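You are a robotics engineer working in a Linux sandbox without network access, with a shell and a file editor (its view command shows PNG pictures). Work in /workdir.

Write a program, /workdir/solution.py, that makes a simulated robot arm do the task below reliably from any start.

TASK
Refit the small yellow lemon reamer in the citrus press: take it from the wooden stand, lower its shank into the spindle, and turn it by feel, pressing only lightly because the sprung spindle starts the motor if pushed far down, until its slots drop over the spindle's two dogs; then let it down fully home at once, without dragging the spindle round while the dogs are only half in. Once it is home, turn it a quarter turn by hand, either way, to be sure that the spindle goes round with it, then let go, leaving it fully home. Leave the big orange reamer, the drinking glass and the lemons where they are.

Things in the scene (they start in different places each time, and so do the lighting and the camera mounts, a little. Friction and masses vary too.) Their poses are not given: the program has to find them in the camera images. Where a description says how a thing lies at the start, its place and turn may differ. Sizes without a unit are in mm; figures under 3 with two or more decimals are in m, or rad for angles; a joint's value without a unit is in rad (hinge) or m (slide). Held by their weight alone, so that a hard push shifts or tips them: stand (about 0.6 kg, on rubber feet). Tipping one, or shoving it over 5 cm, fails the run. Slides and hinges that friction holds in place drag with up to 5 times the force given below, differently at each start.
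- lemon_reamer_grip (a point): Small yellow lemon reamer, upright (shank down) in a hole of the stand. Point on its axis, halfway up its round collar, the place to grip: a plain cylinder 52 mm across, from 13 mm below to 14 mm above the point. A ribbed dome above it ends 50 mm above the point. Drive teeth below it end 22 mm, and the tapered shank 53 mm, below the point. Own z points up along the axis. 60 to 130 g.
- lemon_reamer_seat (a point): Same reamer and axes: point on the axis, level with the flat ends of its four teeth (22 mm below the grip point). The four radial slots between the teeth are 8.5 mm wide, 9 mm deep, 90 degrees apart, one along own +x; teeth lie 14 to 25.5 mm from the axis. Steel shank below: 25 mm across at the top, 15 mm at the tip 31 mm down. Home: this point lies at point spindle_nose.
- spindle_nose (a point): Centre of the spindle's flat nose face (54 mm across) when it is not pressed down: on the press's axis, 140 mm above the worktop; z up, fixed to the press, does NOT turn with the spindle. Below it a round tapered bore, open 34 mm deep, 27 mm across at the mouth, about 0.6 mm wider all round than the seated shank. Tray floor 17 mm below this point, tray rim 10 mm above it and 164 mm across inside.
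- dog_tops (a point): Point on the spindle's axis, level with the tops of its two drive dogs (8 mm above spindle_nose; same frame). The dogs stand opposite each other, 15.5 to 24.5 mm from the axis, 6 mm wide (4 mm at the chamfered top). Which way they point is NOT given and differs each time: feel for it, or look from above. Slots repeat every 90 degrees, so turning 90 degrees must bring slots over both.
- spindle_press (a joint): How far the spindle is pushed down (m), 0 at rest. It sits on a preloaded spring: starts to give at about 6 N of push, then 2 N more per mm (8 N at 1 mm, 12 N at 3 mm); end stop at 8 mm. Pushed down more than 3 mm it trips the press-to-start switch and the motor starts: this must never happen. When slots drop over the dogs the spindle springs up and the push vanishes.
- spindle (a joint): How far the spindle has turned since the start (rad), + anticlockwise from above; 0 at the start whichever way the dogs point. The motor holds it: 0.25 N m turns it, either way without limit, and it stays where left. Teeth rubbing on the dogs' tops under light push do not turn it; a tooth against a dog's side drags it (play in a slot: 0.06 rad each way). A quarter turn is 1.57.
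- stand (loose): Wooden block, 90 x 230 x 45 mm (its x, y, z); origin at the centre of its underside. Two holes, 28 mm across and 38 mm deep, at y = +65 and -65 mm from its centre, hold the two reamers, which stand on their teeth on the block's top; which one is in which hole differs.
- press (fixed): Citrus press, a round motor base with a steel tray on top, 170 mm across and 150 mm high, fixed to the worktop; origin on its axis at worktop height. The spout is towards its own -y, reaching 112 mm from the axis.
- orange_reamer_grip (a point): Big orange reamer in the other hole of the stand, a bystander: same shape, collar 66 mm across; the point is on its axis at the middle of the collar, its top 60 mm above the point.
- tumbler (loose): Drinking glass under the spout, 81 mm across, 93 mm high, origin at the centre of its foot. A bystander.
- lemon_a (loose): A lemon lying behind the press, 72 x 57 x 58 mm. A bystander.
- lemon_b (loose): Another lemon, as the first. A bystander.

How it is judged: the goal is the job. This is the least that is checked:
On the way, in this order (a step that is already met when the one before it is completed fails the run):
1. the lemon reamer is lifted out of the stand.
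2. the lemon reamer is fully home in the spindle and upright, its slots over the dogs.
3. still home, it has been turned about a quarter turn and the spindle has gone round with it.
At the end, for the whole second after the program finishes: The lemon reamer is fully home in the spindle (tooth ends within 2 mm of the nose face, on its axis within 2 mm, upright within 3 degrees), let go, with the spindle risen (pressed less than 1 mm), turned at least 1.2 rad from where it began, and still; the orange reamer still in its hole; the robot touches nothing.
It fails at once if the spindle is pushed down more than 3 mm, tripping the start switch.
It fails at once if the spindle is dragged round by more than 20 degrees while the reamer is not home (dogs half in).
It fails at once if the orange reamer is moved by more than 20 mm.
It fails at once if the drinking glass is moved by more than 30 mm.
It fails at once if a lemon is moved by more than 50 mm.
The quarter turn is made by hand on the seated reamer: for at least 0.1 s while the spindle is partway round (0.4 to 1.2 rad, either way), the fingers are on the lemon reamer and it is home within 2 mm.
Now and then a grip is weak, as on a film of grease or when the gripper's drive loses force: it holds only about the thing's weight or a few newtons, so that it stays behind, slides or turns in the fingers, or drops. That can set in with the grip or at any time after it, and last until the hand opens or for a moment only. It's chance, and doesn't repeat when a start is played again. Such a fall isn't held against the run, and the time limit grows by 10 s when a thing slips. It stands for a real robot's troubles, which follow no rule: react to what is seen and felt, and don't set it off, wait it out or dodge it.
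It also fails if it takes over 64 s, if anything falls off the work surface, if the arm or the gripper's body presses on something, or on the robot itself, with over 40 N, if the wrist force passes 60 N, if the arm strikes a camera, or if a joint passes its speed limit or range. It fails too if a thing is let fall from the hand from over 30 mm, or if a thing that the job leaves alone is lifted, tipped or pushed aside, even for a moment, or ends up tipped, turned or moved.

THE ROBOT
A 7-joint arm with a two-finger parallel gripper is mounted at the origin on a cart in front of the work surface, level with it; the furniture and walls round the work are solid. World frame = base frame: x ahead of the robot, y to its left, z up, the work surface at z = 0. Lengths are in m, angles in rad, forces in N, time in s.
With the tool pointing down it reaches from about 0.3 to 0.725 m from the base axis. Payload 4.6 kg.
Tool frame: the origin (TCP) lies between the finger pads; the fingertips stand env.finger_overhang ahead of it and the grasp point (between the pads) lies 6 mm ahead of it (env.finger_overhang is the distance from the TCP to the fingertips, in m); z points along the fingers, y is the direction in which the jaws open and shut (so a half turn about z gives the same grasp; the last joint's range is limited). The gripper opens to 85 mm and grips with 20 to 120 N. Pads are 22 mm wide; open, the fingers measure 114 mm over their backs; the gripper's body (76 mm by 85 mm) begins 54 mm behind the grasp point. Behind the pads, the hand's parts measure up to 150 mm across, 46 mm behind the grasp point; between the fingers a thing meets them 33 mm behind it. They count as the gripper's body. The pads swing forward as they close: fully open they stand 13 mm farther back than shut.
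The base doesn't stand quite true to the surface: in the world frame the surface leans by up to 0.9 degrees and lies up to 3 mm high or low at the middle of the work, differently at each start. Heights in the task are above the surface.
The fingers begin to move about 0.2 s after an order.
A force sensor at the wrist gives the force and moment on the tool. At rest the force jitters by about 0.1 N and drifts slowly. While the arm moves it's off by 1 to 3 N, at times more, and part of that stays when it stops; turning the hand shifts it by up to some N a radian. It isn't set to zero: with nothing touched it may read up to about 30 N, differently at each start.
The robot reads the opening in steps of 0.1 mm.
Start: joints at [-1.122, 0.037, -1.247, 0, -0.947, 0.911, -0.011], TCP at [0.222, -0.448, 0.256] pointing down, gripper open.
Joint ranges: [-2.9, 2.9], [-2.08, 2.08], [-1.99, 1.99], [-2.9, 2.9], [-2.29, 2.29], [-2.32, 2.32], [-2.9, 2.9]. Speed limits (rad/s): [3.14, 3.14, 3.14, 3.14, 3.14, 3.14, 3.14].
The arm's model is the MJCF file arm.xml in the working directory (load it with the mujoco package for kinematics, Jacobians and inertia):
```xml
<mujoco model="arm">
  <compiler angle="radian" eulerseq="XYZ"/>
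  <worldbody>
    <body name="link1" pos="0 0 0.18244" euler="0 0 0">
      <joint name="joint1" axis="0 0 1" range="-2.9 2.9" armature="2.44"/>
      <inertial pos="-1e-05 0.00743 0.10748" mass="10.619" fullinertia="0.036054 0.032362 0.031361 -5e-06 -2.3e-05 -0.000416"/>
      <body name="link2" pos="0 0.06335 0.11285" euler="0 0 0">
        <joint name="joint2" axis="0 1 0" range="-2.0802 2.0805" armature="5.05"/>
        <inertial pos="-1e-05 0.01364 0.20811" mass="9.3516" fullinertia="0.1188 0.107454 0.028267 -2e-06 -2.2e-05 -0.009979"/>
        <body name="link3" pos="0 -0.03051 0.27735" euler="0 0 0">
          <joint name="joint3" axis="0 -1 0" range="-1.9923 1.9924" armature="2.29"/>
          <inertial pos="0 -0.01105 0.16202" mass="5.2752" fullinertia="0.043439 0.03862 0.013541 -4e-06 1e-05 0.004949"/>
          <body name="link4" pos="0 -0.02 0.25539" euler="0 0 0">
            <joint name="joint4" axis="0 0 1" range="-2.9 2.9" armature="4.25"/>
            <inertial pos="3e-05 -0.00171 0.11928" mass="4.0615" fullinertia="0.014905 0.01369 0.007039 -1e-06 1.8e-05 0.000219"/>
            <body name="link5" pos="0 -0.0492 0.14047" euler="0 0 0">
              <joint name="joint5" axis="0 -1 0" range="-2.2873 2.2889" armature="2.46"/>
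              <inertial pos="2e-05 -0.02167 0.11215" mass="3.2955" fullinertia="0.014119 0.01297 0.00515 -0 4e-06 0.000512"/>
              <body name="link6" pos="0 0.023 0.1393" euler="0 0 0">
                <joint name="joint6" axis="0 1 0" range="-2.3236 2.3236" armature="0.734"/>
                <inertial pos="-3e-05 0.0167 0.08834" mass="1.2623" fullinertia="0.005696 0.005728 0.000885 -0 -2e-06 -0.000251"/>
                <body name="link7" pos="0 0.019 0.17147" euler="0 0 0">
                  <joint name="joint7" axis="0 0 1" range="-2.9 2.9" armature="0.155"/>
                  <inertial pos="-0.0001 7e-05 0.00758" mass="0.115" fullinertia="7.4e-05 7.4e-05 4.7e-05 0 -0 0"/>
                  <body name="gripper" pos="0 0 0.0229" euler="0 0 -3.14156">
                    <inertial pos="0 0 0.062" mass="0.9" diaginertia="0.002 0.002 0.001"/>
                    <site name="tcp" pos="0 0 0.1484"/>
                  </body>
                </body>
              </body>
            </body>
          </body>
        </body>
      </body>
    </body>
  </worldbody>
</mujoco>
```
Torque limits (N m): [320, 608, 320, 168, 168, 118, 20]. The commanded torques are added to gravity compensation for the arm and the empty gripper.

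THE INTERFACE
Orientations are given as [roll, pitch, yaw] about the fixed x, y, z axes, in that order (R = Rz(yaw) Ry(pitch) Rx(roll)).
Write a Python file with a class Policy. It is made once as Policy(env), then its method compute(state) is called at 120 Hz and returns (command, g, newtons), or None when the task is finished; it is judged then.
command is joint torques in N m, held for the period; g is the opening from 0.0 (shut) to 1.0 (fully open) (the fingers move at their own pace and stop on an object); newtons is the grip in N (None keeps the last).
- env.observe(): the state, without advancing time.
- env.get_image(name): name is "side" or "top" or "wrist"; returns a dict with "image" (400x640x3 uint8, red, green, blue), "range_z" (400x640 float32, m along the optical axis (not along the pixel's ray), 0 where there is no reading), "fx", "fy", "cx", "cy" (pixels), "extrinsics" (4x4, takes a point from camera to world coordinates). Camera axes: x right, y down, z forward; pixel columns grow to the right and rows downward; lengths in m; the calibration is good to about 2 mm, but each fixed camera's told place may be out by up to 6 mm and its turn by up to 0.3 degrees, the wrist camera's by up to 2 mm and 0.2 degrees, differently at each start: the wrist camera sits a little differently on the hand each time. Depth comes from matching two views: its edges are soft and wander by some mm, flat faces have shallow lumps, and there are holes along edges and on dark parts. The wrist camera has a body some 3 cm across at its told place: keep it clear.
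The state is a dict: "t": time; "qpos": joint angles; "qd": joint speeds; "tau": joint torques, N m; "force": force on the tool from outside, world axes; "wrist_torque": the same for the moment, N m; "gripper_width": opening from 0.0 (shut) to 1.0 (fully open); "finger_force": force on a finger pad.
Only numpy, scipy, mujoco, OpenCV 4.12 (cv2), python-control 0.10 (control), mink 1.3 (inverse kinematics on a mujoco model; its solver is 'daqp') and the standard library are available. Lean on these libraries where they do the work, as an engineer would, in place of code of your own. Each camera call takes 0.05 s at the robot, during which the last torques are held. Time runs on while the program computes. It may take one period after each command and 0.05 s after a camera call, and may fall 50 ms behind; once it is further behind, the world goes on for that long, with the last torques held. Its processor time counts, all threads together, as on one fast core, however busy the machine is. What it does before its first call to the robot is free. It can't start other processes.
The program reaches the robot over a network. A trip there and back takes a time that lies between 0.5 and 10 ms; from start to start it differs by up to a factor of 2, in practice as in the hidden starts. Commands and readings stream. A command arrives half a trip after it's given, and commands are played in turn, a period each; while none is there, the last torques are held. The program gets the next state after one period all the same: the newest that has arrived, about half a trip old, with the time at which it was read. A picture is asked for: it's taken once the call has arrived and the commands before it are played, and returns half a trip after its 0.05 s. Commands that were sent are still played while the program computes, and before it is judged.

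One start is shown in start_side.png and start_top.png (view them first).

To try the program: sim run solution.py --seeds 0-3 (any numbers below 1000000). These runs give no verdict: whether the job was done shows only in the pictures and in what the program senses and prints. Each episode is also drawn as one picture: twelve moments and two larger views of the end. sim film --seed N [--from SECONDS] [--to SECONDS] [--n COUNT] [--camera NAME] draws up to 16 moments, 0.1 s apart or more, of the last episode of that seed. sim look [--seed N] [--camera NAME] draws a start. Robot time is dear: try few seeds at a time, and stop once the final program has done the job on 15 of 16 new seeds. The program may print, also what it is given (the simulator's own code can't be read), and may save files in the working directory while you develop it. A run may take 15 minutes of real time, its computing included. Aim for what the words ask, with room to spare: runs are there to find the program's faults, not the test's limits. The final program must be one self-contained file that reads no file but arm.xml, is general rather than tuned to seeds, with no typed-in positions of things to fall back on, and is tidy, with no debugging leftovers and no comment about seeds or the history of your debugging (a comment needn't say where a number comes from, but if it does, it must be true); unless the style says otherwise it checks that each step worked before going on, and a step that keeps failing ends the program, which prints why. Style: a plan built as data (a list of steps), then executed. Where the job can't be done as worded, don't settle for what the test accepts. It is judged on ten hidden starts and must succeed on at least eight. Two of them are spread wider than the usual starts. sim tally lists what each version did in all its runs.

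View /workdir/start_side.png

View /workdir/start_top.png

```bash
cd /workdir; ls -la; cat arm.xml | head -5; sim --help; sim run --help; sim film --help; sim look --help; nproc; python -V
```

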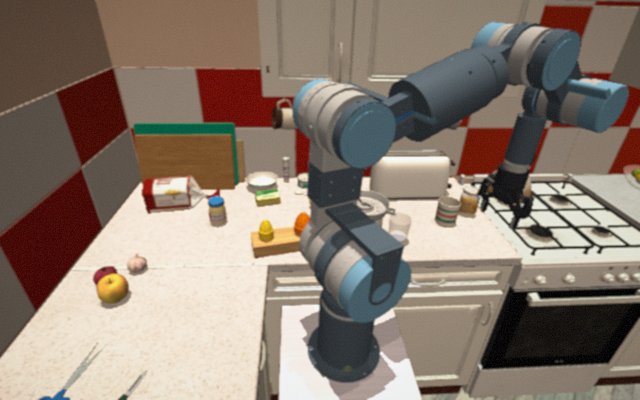

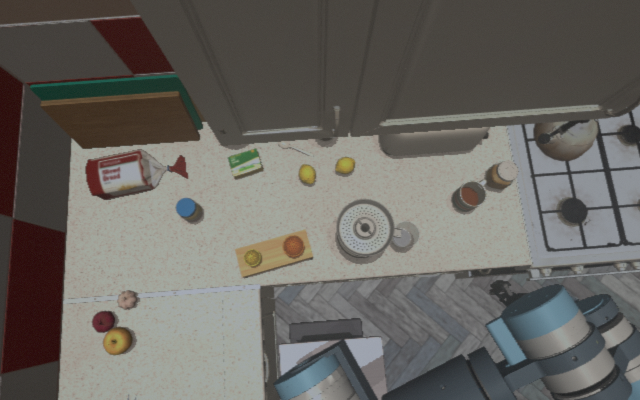

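```text
total 772
drwxr-xr-x  3 agent agent   4096 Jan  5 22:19 .
drwxr-xr-x 23 root  root    4096 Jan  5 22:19 ..
-rw-r--r--  1 agent agent   2422 Jan  1  1970 arm.xml
drwxr-xr-x  2 agent agent   4096 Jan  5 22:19 pics
-rw-r--r--  1 agent agent 416812 Jan  1  1970 start_side.png
-rw-r--r--  1 agent agent 353285 Jan  1  1970 start_top.png
<mujoco model="arm">
  <compiler angle="radian" eulerseq="XYZ"/>
  <worldbody>
    <body name="link1" pos="0 0 0.18244" euler="0 0 0">
      <joint name="joint1" axis="0 0 1" range="-2.9 2.9" armature="2.44"/>
usage: sim [-h] {run,look,film,tally} ...

positional arguments:
  {run,look,film,tally}

options:
  -h, --help            show this help message and exit
usage: sim run [-h] [--seeds SEEDS] [--film] program

positional arguments:
  program

options:
  -h, --help     show this help message and exit
  --seeds SEEDS
  --film
usage: sim film [-h] [--seed SEED] [--from START] [--to STOP] [--n N]
                [--camera CAMERA]

options:
  -h, --help       show this help message and exit
  --seed SEED
  --from START
  --to STOP
  --n N
  --camera CAMERA
usage: sim look [-h] [--seed SEED] [--camera CAMERA]

options:
  -h, --help       show this help message and exit
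  --seed SEED
  --camera CAMERA
4
Python 3.13.15
```

```bash
cd /workdir; for s in 1 2 3 4; do sim look --seed $s --camera top; done; sim look --seed 1 --camera wrist; sim look --seed 2; ls pics; sim tally
```

```text
picture: /workdir/pics/look_1.png
picture: /workdir/pics/look_2.png
picture: /workdir/pics/look_3.png
picture: /workdir/pics/look_4.png
picture: /workdir/pics/look_5.png
picture: /workdir/pics/look_6.png
look_1.png
look_2.png
look_3.png
look_4.png
look_5.png
look_6.png
no runs yet
```

```bash
cd /workdir; python -c "
import cv2,numpy as np
I=[cv2.imread(f'pics/look_{i}.png') for i in range(1,7)]
print([i.shape for i in I])
I=[cv2.resize(i,(640,400)) for i in I]
cv2.imwrite('m.png',np.vstack([np.hstack(I[0:2]),np.hstack(I[2:4]),np.hstack(I[4:6])]))"
```

View /workdir/m.png

```text
[(400, 640, 3), (400, 640, 3), (400, 640, 3), (400, 640, 3), (400, 640, 3), (400, 640, 3)]
```

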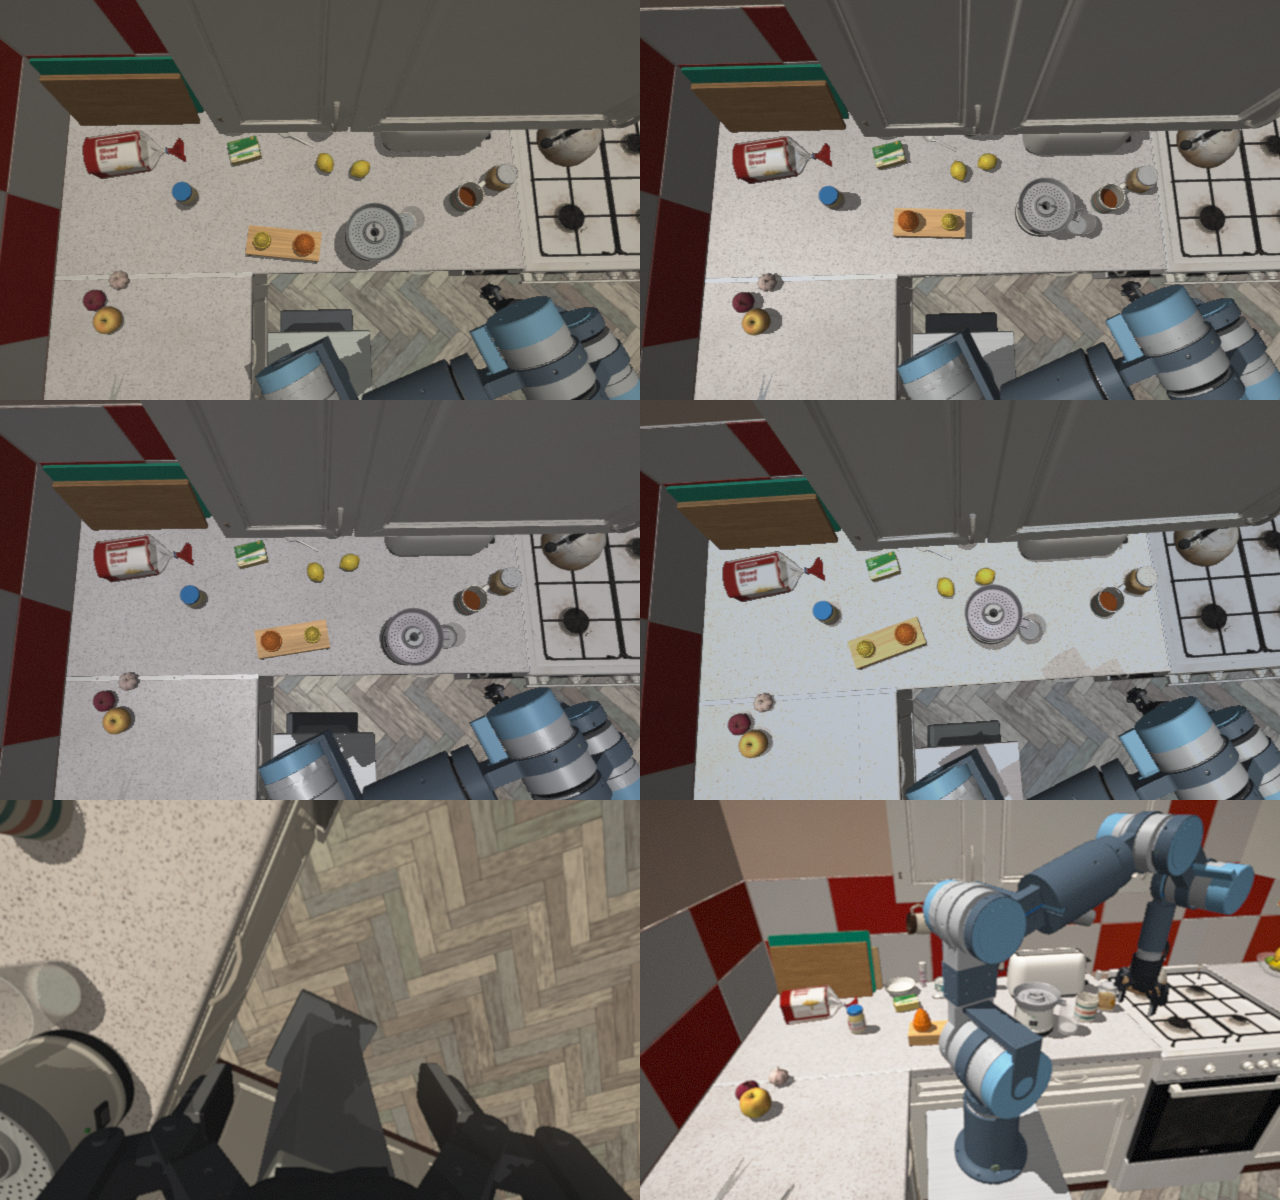

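```bash
cd /workdir; mkdir -p d; cat > probe0.py <<'E'
import numpy as np, pickle, time, os
class Policy:
    def __init__(s, env):
        s.env=env
        d={n:env.get_image(n) for n in ("top","side","wrist")}
        d['state']=env.observe()
        print(d['state'], env.finger_overhang, [a for a in dir(env) if not a.startswith('_')])
        for n in ("top","side","wrist"): print(n,{k:v for k,v in d[n].items() if k not in('image','range_z')})
        name='d/s_%08x.pkl'%(int(abs(d['top']['extrinsics'][0,3])*1e8))
        print(name)
        pickle.dump(d,open(name,'wb'))
    def compute(s,st): return None
E
sim run probe0.py --seeds 0-5 | head -150; ls d
```

```text
seed 0: ran (1.45 s)
  peaks (forces smoothed over 0.04 s; joint_speed as a share of its limit): {'wrist_N': 0.03, 'joint_speed': 0.0}
  printed:
    {'t': 0.15, 'qpos': array([-1.12229472e+00,  3.71824077e-02, -1.24720831e+00,  5.94094272e-05,
           -9.47191344e-01,  9.10697432e-01, -1.12949048e-02]), 'qd': array([ 1.28414360e-03, -2.44699230e-04, -1.03772148e-03,  2.35776100e-03,
            7.84814024e-05,  1.76185158e-03,  8.07447992e-04]), 'tau': array([ -0.22217048, -50.1050938 ,  48.45294736,  -2.42136621,
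             5.35771419,   0.09229211,   0.06237548]), 'force': array([  8.98814608,  17.44064683, -29.12688033]), 'wrist_torque': array([ 0.54337793, -0.03172403,  0.15246576]), 'finger_force': 0.0, 'gripper_width': 0.999718969555035} 0.025 ['Unreachable', 'finger_overhang', 'get_image', 'observe']
    top {'fx': 431.7071204435876, 'fy': 431.7071204435876, 'cx': 314.7633889343639, 'cy': 201.54404729308501, 'extrinsics': array([[-0.00433789, -0.97783696,  0.20932287,  0.29463032],
           [-0.99996427,  0.00576041,  0.00618667,  0.01978042],
           [-0.00725534, -0.20928856, -0.97782701,  1.39870856],
           [ 0.        ,  0.        ,  0.        ,  1.        ]])}
    side {'fx': 353.3634638243305, 'fy': 353.3634638243305, 'cx': 318.9016708572857, 'cy': 197.4750349740562, 'extrinsics': array([[-0.118131  , -0.48862184,  0.86446154, -0.59649042],
           [-0.9926528 ,  0.0810618 , -0.0898299 ,  0.11761505],
           [-0.02618196, -0.86872186, -0.49460775,  0.76621478],
           [ 0.        ,  0.        ,  0.        ,  1.        ]])}
    wrist {'fx': 319.91244097758556, 'fy': 319.91244097758556, 'cx': 316.6894584428158, 'cy': 200.2177699960008, 'extrinsics': array([[-8.96066261e-01, -4.21117146e-01, -1.40447875e-01,
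             2.62696504e-01],
           [-4.43919648e-01,  8.50589370e-01,  2.81838730e-01,
            -5.17700270e-01],
           [ 7.76348153e-04,  3.14893748e-01, -9.49126612e-01,
             3.74845263e-01],
           [ 0.00000000e+00,  0.00000000e+00,  0.00000000e+00,
             1.00000000e+00]])}
    d/s_01c191f8.pkl
seed 1: ran (1.45 s)
  peaks (forces smoothed over 0.04 s; joint_speed as a share of its limit): {'wrist_N': 0.03, 'joint_speed': 0.0}
  printed:
    {'t': 0.15, 'qpos': array([-1.12230557e+00,  3.71806421e-02, -1.24720789e+00,  4.61448277e-05,
           -9.47190240e-01,  9.10701006e-01, -1.13091013e-02]), 'qd': array([-6.93140025e-05,  8.05245503e-04,  8.45883837e-04, -1.22373482e-03,
           -1.87212384e-03, -6.31797166e-04, -1.94131002e-03]), 'tau': array([ 5.22185371e-01, -5.03064876e+01,  4.84047253e+01, -2.38704309e+00,
            5.26020225e+00, -2.11468631e-02, -3.03672093e-02]), 'force': array([  2.64342058, -16.51156894,  -7.48259606]), 'wrist_torque': array([ 0.03676026,  0.00623594, -0.01282078]), 'finger_force': 0.0, 'gripper_width': 0.999718969555035} 0.025 ['Unreachable', 'finger_overhang', 'get_image', 'observe']
    top {'fx': 431.7071204435876, 'fy': 431.7071204435876, 'cx': 314.7633889343639, 'cy': 201.54404729308501, 'extrinsics': array([[-0.01894204, -0.98467577,  0.1733633 ,  0.31134344],
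           [-0.99981131,  0.01790801, -0.00752686,  0.02191097],
           [ 0.00430693, -0.17347316, -0.98482918,  1.39442728],
           [ 0.        ,  0.        ,  0.        ,  1.        ]])}
    side {'fx': 353.3634638243305, 'fy': 353.3634638243305, 'cx': 318.9016708572857, 'cy': 197.4750349740562, 'extrinsics': array([[-0.12691985, -0.52387648,  0.84228546, -0.56925725],
           [-0.99190247,  0.07094042, -0.10534207,  0.12964961],
           [-0.00456585, -0.84883502, -0.52863812,  0.79939154],
           [ 0.        ,  0.        ,  0.        ,  1.        ]])}
    wrist {'fx': 319.91244097758556, 'fy': 319.91244097758556, 'cx': 316.6894584428158, 'cy': 200.2177699960008, 'extrinsics': array([[-8.96069223e-01, -4.21110797e-01, -1.40448011e-01,
             2.62690450e-01],
           [-4.43913663e-01,  8.50592639e-01,  2.81838292e-01,
            -5.17703554e-01],
           [ 7.78896804e-04,  3.14893410e-01, -9.49126721e-01,
             3.74845912e-01],
           [ 0.00000000e+00,  0.00000000e+00,  0.00000000e+00,
             1.00000000e+00]])}
    d/s_01db1288.pkl
seed 2: ran (1.45 s)
  peaks (forces smoothed over 0.04 s; joint_speed as a share of its limit): {'wrist_N': 0.07, 'joint_speed': 0.0}
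  printed:
    {'t': 0.15, 'qpos': array([-1.12230173e+00,  3.71809012e-02, -1.24720528e+00,  5.95005084e-05,
           -9.47185526e-01,  9.10695691e-01, -1.12955338e-02]), 'qd': array([-0.00165187,  0.00051847, -0.00217307,  0.00044439, -0.00014068,
           -0.00264807,  0.00018074]), 'tau': array([-3.69968295e-01, -5.01231853e+01,  4.83904319e+01, -2.51861352e+00,
            5.38255555e+00, -1.21021829e-02, -5.36123295e-02]), 'force': array([ -0.70720125,  -6.34605574, -24.93072437]), 'wrist_torque': array([ 0.19003214, -0.36819839,  0.08405024]), 'finger_force': 0.0, 'gripper_width': 0.999718969555035} 0.025 ['Unreachable', 'finger_overhang', 'get_image', 'observe']
    top {'fx': 431.7071204435876, 'fy': 431.7071204435876, 'cx': 314.7633889343639, 'cy': 201.54404729308501, 'extrinsics': array([[-0.02446079, -0.97801126,  0.20711263,  0.27656856],
           [-0.99953339,  0.02771724,  0.01283551, -0.00153138],
           [-0.01829386, -0.20670202, -0.9782329 ,  1.41883423],
           [ 0.        ,  0.        ,  0.        ,  1.        ]])}
    side {'fx': 353.3634638243305, 'fy': 353.3634638243305, 'cx': 318.9016708572857, 'cy': 197.4750349740562, 'extrinsics': array([[-0.09524044, -0.48887354,  0.86714008, -0.57608348],
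           [-0.99491012,  0.07554696, -0.06668215,  0.11583658],
           [-0.03291066, -0.86907728, -0.49358036,  0.77813658],
           [ 0.        ,  0.        ,  0.        ,  1.        ]])}
    wrist {'fx': 319.91244097758556, 'fy': 319.91244097758556, 'cx': 316.6894584428158, 'cy': 200.2177699960008, 'extrinsics': array([[-8.96065438e-01, -4.21118940e-01, -1.40447742e-01,
             2.62692425e-01],
           [-4.43921309e-01,  8.50588535e-01,  2.81838635e-01,
            -5.17702179e-01],
           [ 7.75651728e-04,  3.14893605e-01, -9.49126660e-01,
             3.74847530e-01],
           [ 0.00000000e+00,  0.00000000e+00,  0.00000000e+00,
             1.00000000e+00]])}
    d/s_01a60298.pkl
seed 3: ran (1.45 s)
  peaks (forces smoothed over 0.04 s; joint_speed as a share of its limit): {'wrist_N': 0.03, 'joint_speed': 0.0}
  printed:
    {'t': 0.15, 'qpos': array([-1.12229474e+00,  3.71832371e-02, -1.24719840e+00,  6.26094478e-05,
           -9.47181848e-01,  9.10693042e-01, -1.12976632e-02]), 'qd': array([ 1.37295601e-03,  3.12154513e-03, -1.31783100e-03, -5.32901469e-04,
            8.63709606e-05,  4.94095386e-04, -6.71952092e-05]), 'tau': array([-6.70225975e-01, -5.07937502e+01,  4.84700747e+01, -2.54621390e+00,
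            5.36499612e+00,  7.43181378e-02, -3.16470484e-02]), 'force': array([ 8.18344644, -0.08874348,  0.70668625]), 'wrist_torque': array([ 0.00324992, -0.10913456,  0.05548642]), 'finger_force': 0.0, 'gripper_width': 0.999718969555035} 0.025 ['Unreachable', 'finger_overhang', 'get_image', 'observe']
    top {'fx': 431.7071204435876, 'fy': 431.7071204435876, 'cx': 314.7633889343639, 'cy': 201.54404729308501, 'extrinsics': array([[-0.01216383, -0.97825914,  0.20702922,  0.27454039],
           [-0.99987893,  0.01390905,  0.00697628,  0.00671845],
           [-0.00970419, -0.2069193 , -0.97830989,  1.40870151],
           [ 0.        ,  0.        ,  0.        ,  1.        ]])}
    side {'fx': 353.3634638243305, 'fy': 353.3634638243305, 'cx': 318.9016708572857, 'cy': 197.4750349740562, 'extrinsics': array([[-0.0694695 , -0.48951326,  0.86922423, -0.60849877],
           [-0.99730579,  0.01349926, -0.07210368,  0.11817525],
           [ 0.02356183, -0.87189136, -0.4891322 ,  0.75810643],
           [ 0.        ,  0.        ,  0.        ,  1.        ]])}
    wrist {'fx': 319.91244097758556, 'fy': 319.91244097758556, 'cx': 316.6894584428158, 'cy': 200.2177699960008, 'extrinsics': array([[-8.96064298e-01, -4.21121679e-01, -1.40446806e-01,
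             2.62697940e-01],
           [-4.43923613e-01,  8.50587570e-01,  2.81837918e-01,
            -5.17700142e-01],
           [ 7.74250052e-04,  3.14892550e-01, -9.49127011e-01,
             3.74844906e-01],
           [ 0.00000000e+00,  0.00000000e+00,  0.00000000e+00,
             1.00000000e+00]])}
    d/s_01a2ea57.pkl
seed 4: ran (1.46 s)
  peaks (forces smoothed over 0.04 s; joint_speed as a share of its limit): {'wrist_N': 0.03, 'joint_speed': 0.0}
  printed:
    {'t': 0.1583, 'qpos': array([-1.12229679e+00,  3.71822025e-02, -1.24720765e+00,  6.16418682e-05,
           -9.47179972e-01,  9.10703928e-01, -1.12968078e-02]), 'qd': array([ 0.00088331,  0.00097314, -0.00243098,  0.00222497,  0.00041534,
           -0.00065814,  0.00046986]), 'tau': array([ 5.58342520e-01, -5.06050135e+01,  4.83886087e+01, -2.27047264e+00,
            5.38170779e+00, -4.72791809e-02, -8.55389176e-02]), 'force': array([-20.4350029 ,  -1.76321172,  -6.14971538]), 'wrist_torque': array([-0.0638387 ,  0.55183231,  0.13093005]), 'finger_force': 0.0, 'gripper_width': 0.999718969555035} 0.025 ['Unreachable', 'finger_overhang', 'get_image', 'observe']
    top {'fx': 431.7071204435876, 'fy': 431.7071204435876, 'cx': 314.7633889343639, 'cy': 201.54404729308501, 'extrinsics': array([[-0.07213164, -0.97660787,  0.20256875,  0.30848293],
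           [-0.99739118,  0.0711987 , -0.01189842,  0.02265245],
           [-0.00280254, -0.20289853, -0.97919576,  1.39320192],
           [ 0.        ,  0.        ,  0.        ,  1.        ]])}
    side {'fx': 353.3634638243305, 'fy': 353.3634638243305, 'cx': 318.9016708572857, 'cy': 197.4750349740562, 'extrinsics': array([[-0.10287587, -0.503194  ,  0.85802818, -0.58309464],
           [-0.99442577,  0.03199   , -0.10046901,  0.13236717],
           [ 0.02310709, -0.86358117, -0.50368008,  0.79886199],
           [ 0.        ,  0.        ,  0.        ,  1.        ]])}
    wrist {'fx': 319.91244097758556, 'fy': 319.91244097758556, 'cx': 316.6894584428158, 'cy': 200.2177699960008, 'extrinsics': array([[-8.96068996e-01, -4.21111426e-01, -1.40447576e-01,
             2.62691084e-01],
           [-4.43914123e-01,  8.50592458e-01,  2.81838112e-01,
            -5.17703965e-01],
           [ 7.78400222e-04,  3.14893056e-01, -9.49126839e-01,
             3.74845637e-01],
           [ 0.00000000e+00,  0.00000000e+00,  0.00000000e+00,
             1.00000000e+00]])}
    d/s_01d6b524.pkl
seed 5: ran (1.46 s)
  peaks (forces smoothed over 0.04 s; joint_speed as a share of its limit): {'wrist_N': 0.02, 'joint_speed': 0.0}
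  printed:
    {'t': 0.1583, 'qpos': array([-1.12230086e+00,  3.71883233e-02, -1.24721393e+00,  5.70740070e-05,
           -9.47190629e-01,  9.10693320e-01, -1.12987891e-02]), 'qd': array([-3.96671564e-05, -1.62630231e-03, -1.40550049e-04,  4.48297441e-04,
            2.94027184e-04,  5.26672050e-04,  6.54461513e-04]), 'tau': array([-3.36357319e-01, -4.99139976e+01,  4.84500787e+01, -2.46274699e+00,
            5.36231871e+00, -5.48646982e-02, -1.37101075e-02]), 'force': array([  3.95847815, -20.4148776 ,  -4.01304294]), 'wrist_torque': array([-1.40345691, -0.16584006, -0.52849288]), 'finger_force': 0.0, 'gripper_width': 0.999718969555035} 0.025 ['Unreachable', 'finger_overhang', 'get_image', 'observe']
    top {'fx': 431.7071204435876, 'fy': 431.7071204435876, 'cx': 314.7633889343639, 'cy': 201.54404729308501, 'extrinsics': array([[-3.64601074e-02, -9.75681690e-01,  2.16138613e-01,
             2.71049276e-01],
           [-9.99199908e-01,  3.91499020e-02,  8.17487675e-03,
             8.86624630e-04],
           [-1.64378831e-02, -2.15667625e-01, -9.76328465e-01,
             1.41715888e+00],
           [ 0.00000000e+00,  0.00000000e+00,  0.00000000e+00,
             1.00000000e+00]])}
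    side {'fx': 353.3634638243305, 'fy': 353.3634638243305, 'cx': 318.9016708572857, 'cy': 197.4750349740562, 'extrinsics': array([[-0.09044619, -0.50516564,  0.85826986, -0.56793651],
           [-0.99534899,  0.07455164, -0.06101181,  0.10886001],
           [-0.03316436, -0.85979633, -0.50955902,  0.77215304],
           [ 0.        ,  0.        ,  0.        ,  1.        ]])}
    wrist {'fx': 319.91244097758556, 'fy': 319.91244097758556, 'cx': 316.6894584428158, 'cy': 200.2177699960008, 'extrinsics': array([[-8.96065799e-01, -4.21118016e-01, -1.40448214e-01,
             2.62693245e-01],
           [-4.43920581e-01,  8.50588774e-01,  2.81839059e-01,
            -5.17701172e-01],
           [ 7.76169038e-04,  3.14894194e-01, -9.49126464e-01,
             3.74847216e-01],
           [ 0.00000000e+00,  0.00000000e+00,  0.00000000e+00,
             1.00000000e+00]])}
    d/s_019d969f.pkl
6 run
s_019d969f.pkl
s_01a2ea57.pkl
s_01a60298.pkl
s_01c191f8.pkl
s_01d6b524.pkl
s_01db1288.pkl
```

```bash
cd /workdir; python -c "import matplotlib; print(matplotlib.__version__)"; cat > u.py <<'E'
import numpy as np, pickle, cv2, glob, mujoco
np.set_printoptions(precision=4,suppress=True,linewidth=160)
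def cloud(f):
    z=f['range_z'];v,u=np.indices(z.shape)
    P=np.stack([(u-f['cx'])/f['fx']*z,(v-f['cy'])/f['fy']*z,z],-1)
    E=f['extrinsics'];W=P@E[:3,:3].T+E[:3,3]
    W[z<=0]=np.nan
    return W
def cm(a,lo,hi):
    o=cv2.applyColorMap((np.clip((np.nan_to_num(a,nan=lo)-lo)/(hi-lo),0,1)*255).astype(np.uint8),cv2.COLORMAP_TURBO);o[np.isnan(a)]=0;return o
m=mujoco.MjModel.from_xml_path('arm.xml');D=mujoco.MjData(m)
def fk(q):
    D.qpos[:]=q;mujoco.mj_forward(m,D);T=np.eye(4);T[:3,:3]=D.site_xmat[0].reshape(3,3);T[:3,3]=D.site_xpos[0];return T
E
python -c "
from u import *
fs=sorted(glob.glob('d/s_*'))
rows=[]
for fn in fs[:2]:
    d=pickle.load(open(fn,'rb'));W=cloud(d['top'])
    a=np.hstack([d['top']['image'][130:300,200:480,::-1],cm(W[130:300,200:480,2],-.01,.17)])
    rows.append(cv2.resize(a,None,fx=3,fy=3,interpolation=cv2.INTER_NEAREST))
cv2.imwrite('m.png',np.vstack(rows))
T=fk(d['state']['qpos']);print(T);print(np.linalg.inv(T)@d['wrist']['extrinsics']);print(D.xpos)
for n in ('top','side'):
  W=cloud(d[n]).reshape(-1,3);W=W[~np.isnan(W[:,0])]
  for z in np.arange(.2,1.2,.05):
    s=(abs(W[:,2]-z-.025)<.025)&(abs(W[:,1])<.4)&(W[:,0]>.35)
    if s.sum()>5: print(n,round(z,2),np.percentile(W[s,0],[0.5,5,50]),s.sum())
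"
```

View /workdir/m.png

```text
3.11.2
[[ 0.4438 -0.8961 -0.0002  0.2218]
 [-0.8961 -0.4438  0.0006 -0.4479]
 [-0.0007 -0.0001 -1.      0.256 ]
 [ 0.      0.      0.      1.    ]]
[[ 0.0002 -0.9493 -0.3143  0.0806]
 [ 1.     -0.0001  0.0009 -0.0057]
 [-0.0008 -0.3143  0.9493 -0.1189]
 [ 0.      0.      0.      1.    ]]
[[ 0.      0.      0.    ]
 [ 0.      0.      0.1824]
 [ 0.0571  0.0275  0.2953]
 [ 0.0341  0.0049  0.5724]
 [ 0.1223 -0.2245  0.6446]
 [ 0.1364 -0.3672  0.6843]
 [ 0.2048 -0.4564  0.5988]
 [ 0.2219 -0.448   0.4273]
 [ 0.2219 -0.448   0.4044]]
top 0.2 [0.7098 0.7188 0.8739] 119
top 0.25 [0.6921 0.6922 0.8852] 19
top 0.3 [0.6676 0.6725 0.6856] 14
top 0.35 [0.6544 0.6581 0.6653] 14
top 0.4 [0.6336 0.6353 0.6393] 40
top 0.45 [0.6198 0.6211 0.6238] 663
top 0.5 [0.618  0.6201 0.6231] 2474
top 0.55 [0.5965 0.6187 0.6216] 2558
top 0.6 [0.6015 0.6185 0.6208] 3336
top 0.65 [0.6169 0.6181 0.6205] 3979
top 0.7 [0.6166 0.6177 0.62  ] 4716
top 0.75 [0.6157 0.6171 0.619 ] 5862
top 0.8 [0.6155 0.6165 0.6185] 7301
top 0.85 [0.6153 0.6161 0.6179] 9319
top 0.9 [0.6147 0.6155 0.6171] 11579
top 0.95 [0.6141 0.615  0.6166] 835
side 0.2 [0.8666 0.8993 0.9501] 1017
side 0.25 [0.8718 0.9135 0.9513] 541
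side 0.3 [0.7011 0.71   0.9488] 642
side 0.35 [0.6074 0.7046 0.9456] 895
side 0.4 [0.5008 0.8888 0.9475] 447
side 0.45 [0.3973 0.622  0.9443] 665
side 0.5 [0.5804 0.6178 0.6275] 1112
side 0.55 [0.5286 0.6147 0.622 ] 2438
side 0.6 [0.5952 0.6156 0.6215] 3262
side 0.65 [0.6124 0.6157 0.6206] 3878
side 0.7 [0.6124 0.6147 0.6195] 4144
side 0.75 [0.6125 0.6142 0.6188] 749
```

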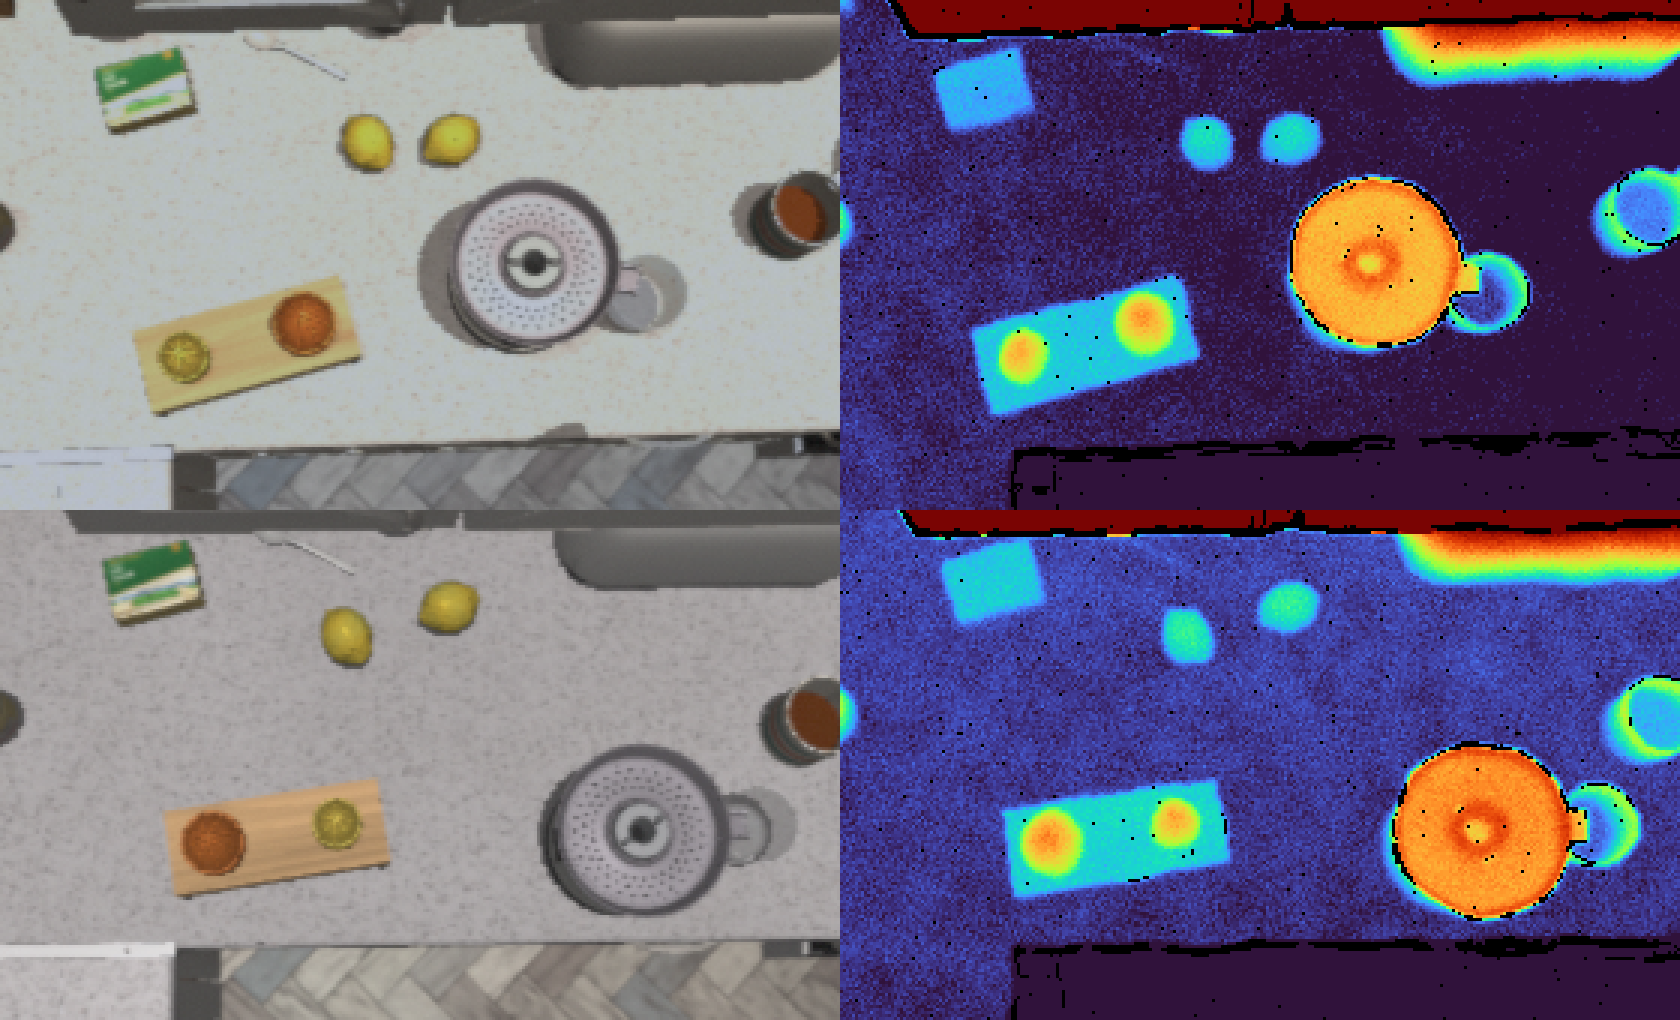

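```bash
cd /workdir; cat > probe1.py <<'E'
import numpy as np, pickle, cv2, mujoco, mink, time
from scipy.spatial.transform import Rotation as Rot
from scipy import ndimage
DT=1/120
def cloud(f):
    z=f['range_z'];v,u=np.indices(z.shape)
    P=np.stack([(u-f['cx'])/f['fx']*z,(v-f['cy'])/f['fy']*z,z],-1)
    E=f['extrinsics'];W=P@E[:3,:3].T+E[:3,3]
    W[z<=0]=np.nan
    return W
def coarse(f):
    W=cloud(f);x,y,z=W.transpose(2,0,1)
    reg=(x>.28)&(x<.72)&(abs(y)<.5)
    P=W[reg&(abs(z)<.025)][::5];k=np.ones(len(P),bool)
    for tol in(.01,.006,.004):
        A=np.c_[P[:,:2],np.ones(len(P))];c=np.linalg.lstsq(A[k],P[k,2],rcond=None)[0];k=abs(A@c-P[:,2])<tol
    h=z-(c[0]*x+c[1]*y+c[2])
    L,n=ndimage.label(reg&(h>.11)&(h<.16));i=np.argmax(np.bincount(L.ravel())[1:])+1
    press=W[L==i].mean(0)
    hsv=cv2.cvtColor(f['image'],cv2.COLOR_RGB2HSV)
    L,n=ndimage.label(reg&(h>.075)&(h<.13)&(hsv[...,0]>20)&(hsv[...,0]<38)&(hsv[...,1]>110));i=np.argmax(np.bincount(L.ravel())[1:])+1
    return c,press,W[L==i].mean(0)
def down(yaw): return Rot.from_euler('xyz',[np.pi,0,yaw]).as_matrix()
class Policy:
    def __init__(s, env):
        s.env=env;s.m=mujoco.MjModel.from_xml_path('arm.xml');s.d=mujoco.MjData(s.m)
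        s.cfg=mink.Configuration(s.m);s.ft=mink.FrameTask('tcp','site',1.,.5);s.pt=mink.PostureTask(s.m,cost=np.array([0,1,1,5,1,1,0])*1e-3,gain=.02)
        st=env.observe();s.q=st['qpos'].copy();s.cfg.update(s.q);s.pt.set_target(s.q);s.v=np.zeros(7);s.I=np.zeros(7)
        T=s.cfg.get_transform_frame_to_world('tcp','site').as_matrix();s.p=T[:3,3].copy();s.yaw=np.arctan2(T[1,0],T[0,0]);s.g=1.
        s.log=[];s.imgs={};s.gen=s.run()
    def move(s,p,yaw,T):
        p0,y0=s.p.copy(),s.yaw;n=int(T/DT)
        for i in range(1,n+1):
            u=i/n;u=u**3*(10-15*u+6*u*u);s.p=p0+(np.array(p)-p0)*u;s.yaw=y0+(yaw-y0)*u;yield
    def wait(s,T):
        for i in range(int(T/DT)): yield
    def snap(s,n,cams=('wrist',)):
        yield from s.wait(.4)
        for c in cams:
            s.imgs[n+'_'+c]=dict(s.env.get_image(c),q=s.st['qpos']);yield from s.wait(.1)
    def run(s):
        f=s.env.get_image('top');s.imgs['top']=f;c,pr,re=coarse(f);print(c,pr,re);yield
        yield from s.move([pr[0],pr[1],.24],-1.6,2.2);yield from s.snap('p0',('wrist','top','side'))
        yield from s.move([pr[0],pr[1],.24],0,1.4);yield from s.snap('p1')
        yield from s.move([pr[0],pr[1],.24],1.54,1.4);yield from s.snap('p2')
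        yield from s.move([pr[0],pr[1],.20],1.54,1.);yield from s.snap('p3')
        yield from s.move([re[0],re[1],.20],1.54,1.5);yield from s.snap('r0')
        yield from s.move([re[0],re[1],.15],1.54,1.);yield from s.snap('r1')
        yield from s.move([re[0],re[1],.15],-1.6,2.4);yield from s.snap('r2')
        yield from s.move([re[0],re[1],.16],-1.6,2.)
        yield from s.move([re[0],re[1],.15],-1.6,2.)
        pickle.dump((s.log,s.imgs),open('d/p1_%d.pkl'%int(f['extrinsics'][0,3]*1e4),'wb'))
    def compute(s,st):
        s.st=st;t0=time.process_time()
        try: next(s.gen)
        except StopIteration: return None
        s.ft.set_target(mink.SE3.from_rotation_and_translation(mink.SO3.from_matrix(down(s.yaw)),s.p))
        for _ in range(2): s.cfg.integrate_inplace(mink.solve_ik(s.cfg,[s.ft,s.pt],DT,'daqp',damping=1e-8),DT)
        q=s.cfg.q;v=(q-s.q)/DT;a=np.clip((v-s.v)/DT,-10,10);s.q=q;s.v=v
        s.d.qpos[:]=st['qpos'];s.d.qvel[:]=0;mujoco.mj_forward(s.m,s.d)
        e=q-st['qpos'];s.I+=e*DT
        acc=a+400*e+32*(v-st['qd'])+1500*s.I
        tau=np.zeros(7);mujoco.mj_mulM(s.m,s.d,tau,acc)
        s.log.append(dict(st,qr=q,vr=v,cmd=tau,p=s.d.site_xpos[0].copy(),pr=s.p.copy(),yaw=s.yaw,cpu=time.process_time()-t0))
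        return tau,s.g,40
E
python -c "
from probe1 import *;import glob
for fn in sorted(glob.glob('d/s_*')): print(*[np.round(a,4) for a in coarse(pickle.load(open(fn,'rb'))['top'])])"
sim run probe1.py --seeds 0-1; ls d
```

```text
[-0.0014  0.0132 -0.0075] [ 0.503  -0.1813  0.116 ] [0.4237 0.1835 0.0938]
[ 0.0113  0.0002 -0.0061] [ 0.4358 -0.28    0.1244] [0.4514 0.0277 0.0961]
[ 0.0045  0.0126 -0.0007] [ 0.5313 -0.2648  0.1245] [0.4953 0.0373 0.1003]
[-0.001   0.0086  0.0085] [ 0.5549 -0.1997  0.1323] [0.478 0.262 0.108]
[-0.0105 -0.0015 -0.0002] [ 0.5295 -0.1072  0.121 ] [0.4548 0.2887 0.0922]
[-0.0134  0.0026  0.0046] [ 0.4421 -0.1632  0.1243] [0.426  0.1767 0.0998]
seed 0: ran (20.52 s, 0.1 s of it while the program computed)
  peaks (forces smoothed over 0.04 s; joint_speed as a share of its limit): {'wrist_N': 2.4, 'joint_speed': 0.78}
  printed:
    [-0.0010116   0.00855331  0.00849925] [ 0.55492995 -0.19966257  0.13234201] [0.47800998 0.26198864 0.10797253]
seed 1: ran (20.48 s, 0.07 s of it while the program computed)
  peaks (forces smoothed over 0.04 s; joint_speed as a share of its limit): {'wrist_N': 2.41, 'joint_speed': 0.78}
  printed:
    [-0.01338697  0.00255462  0.00462986] [ 0.44210936 -0.16324835  0.12431541] [0.42603509 0.17666749 0.09978511]
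seed 0 drawn, picture: /workdir/pics/film_8_0.png
seed 1 drawn, picture: /workdir/pics/film_8_1.png
2 run
p1_2946.pkl
p1_3113.pkl
s_019d969f.pkl
s_01a2ea57.pkl
s_01a60298.pkl
s_01c191f8.pkl
s_01d6b524.pkl
s_01db1288.pkl
```

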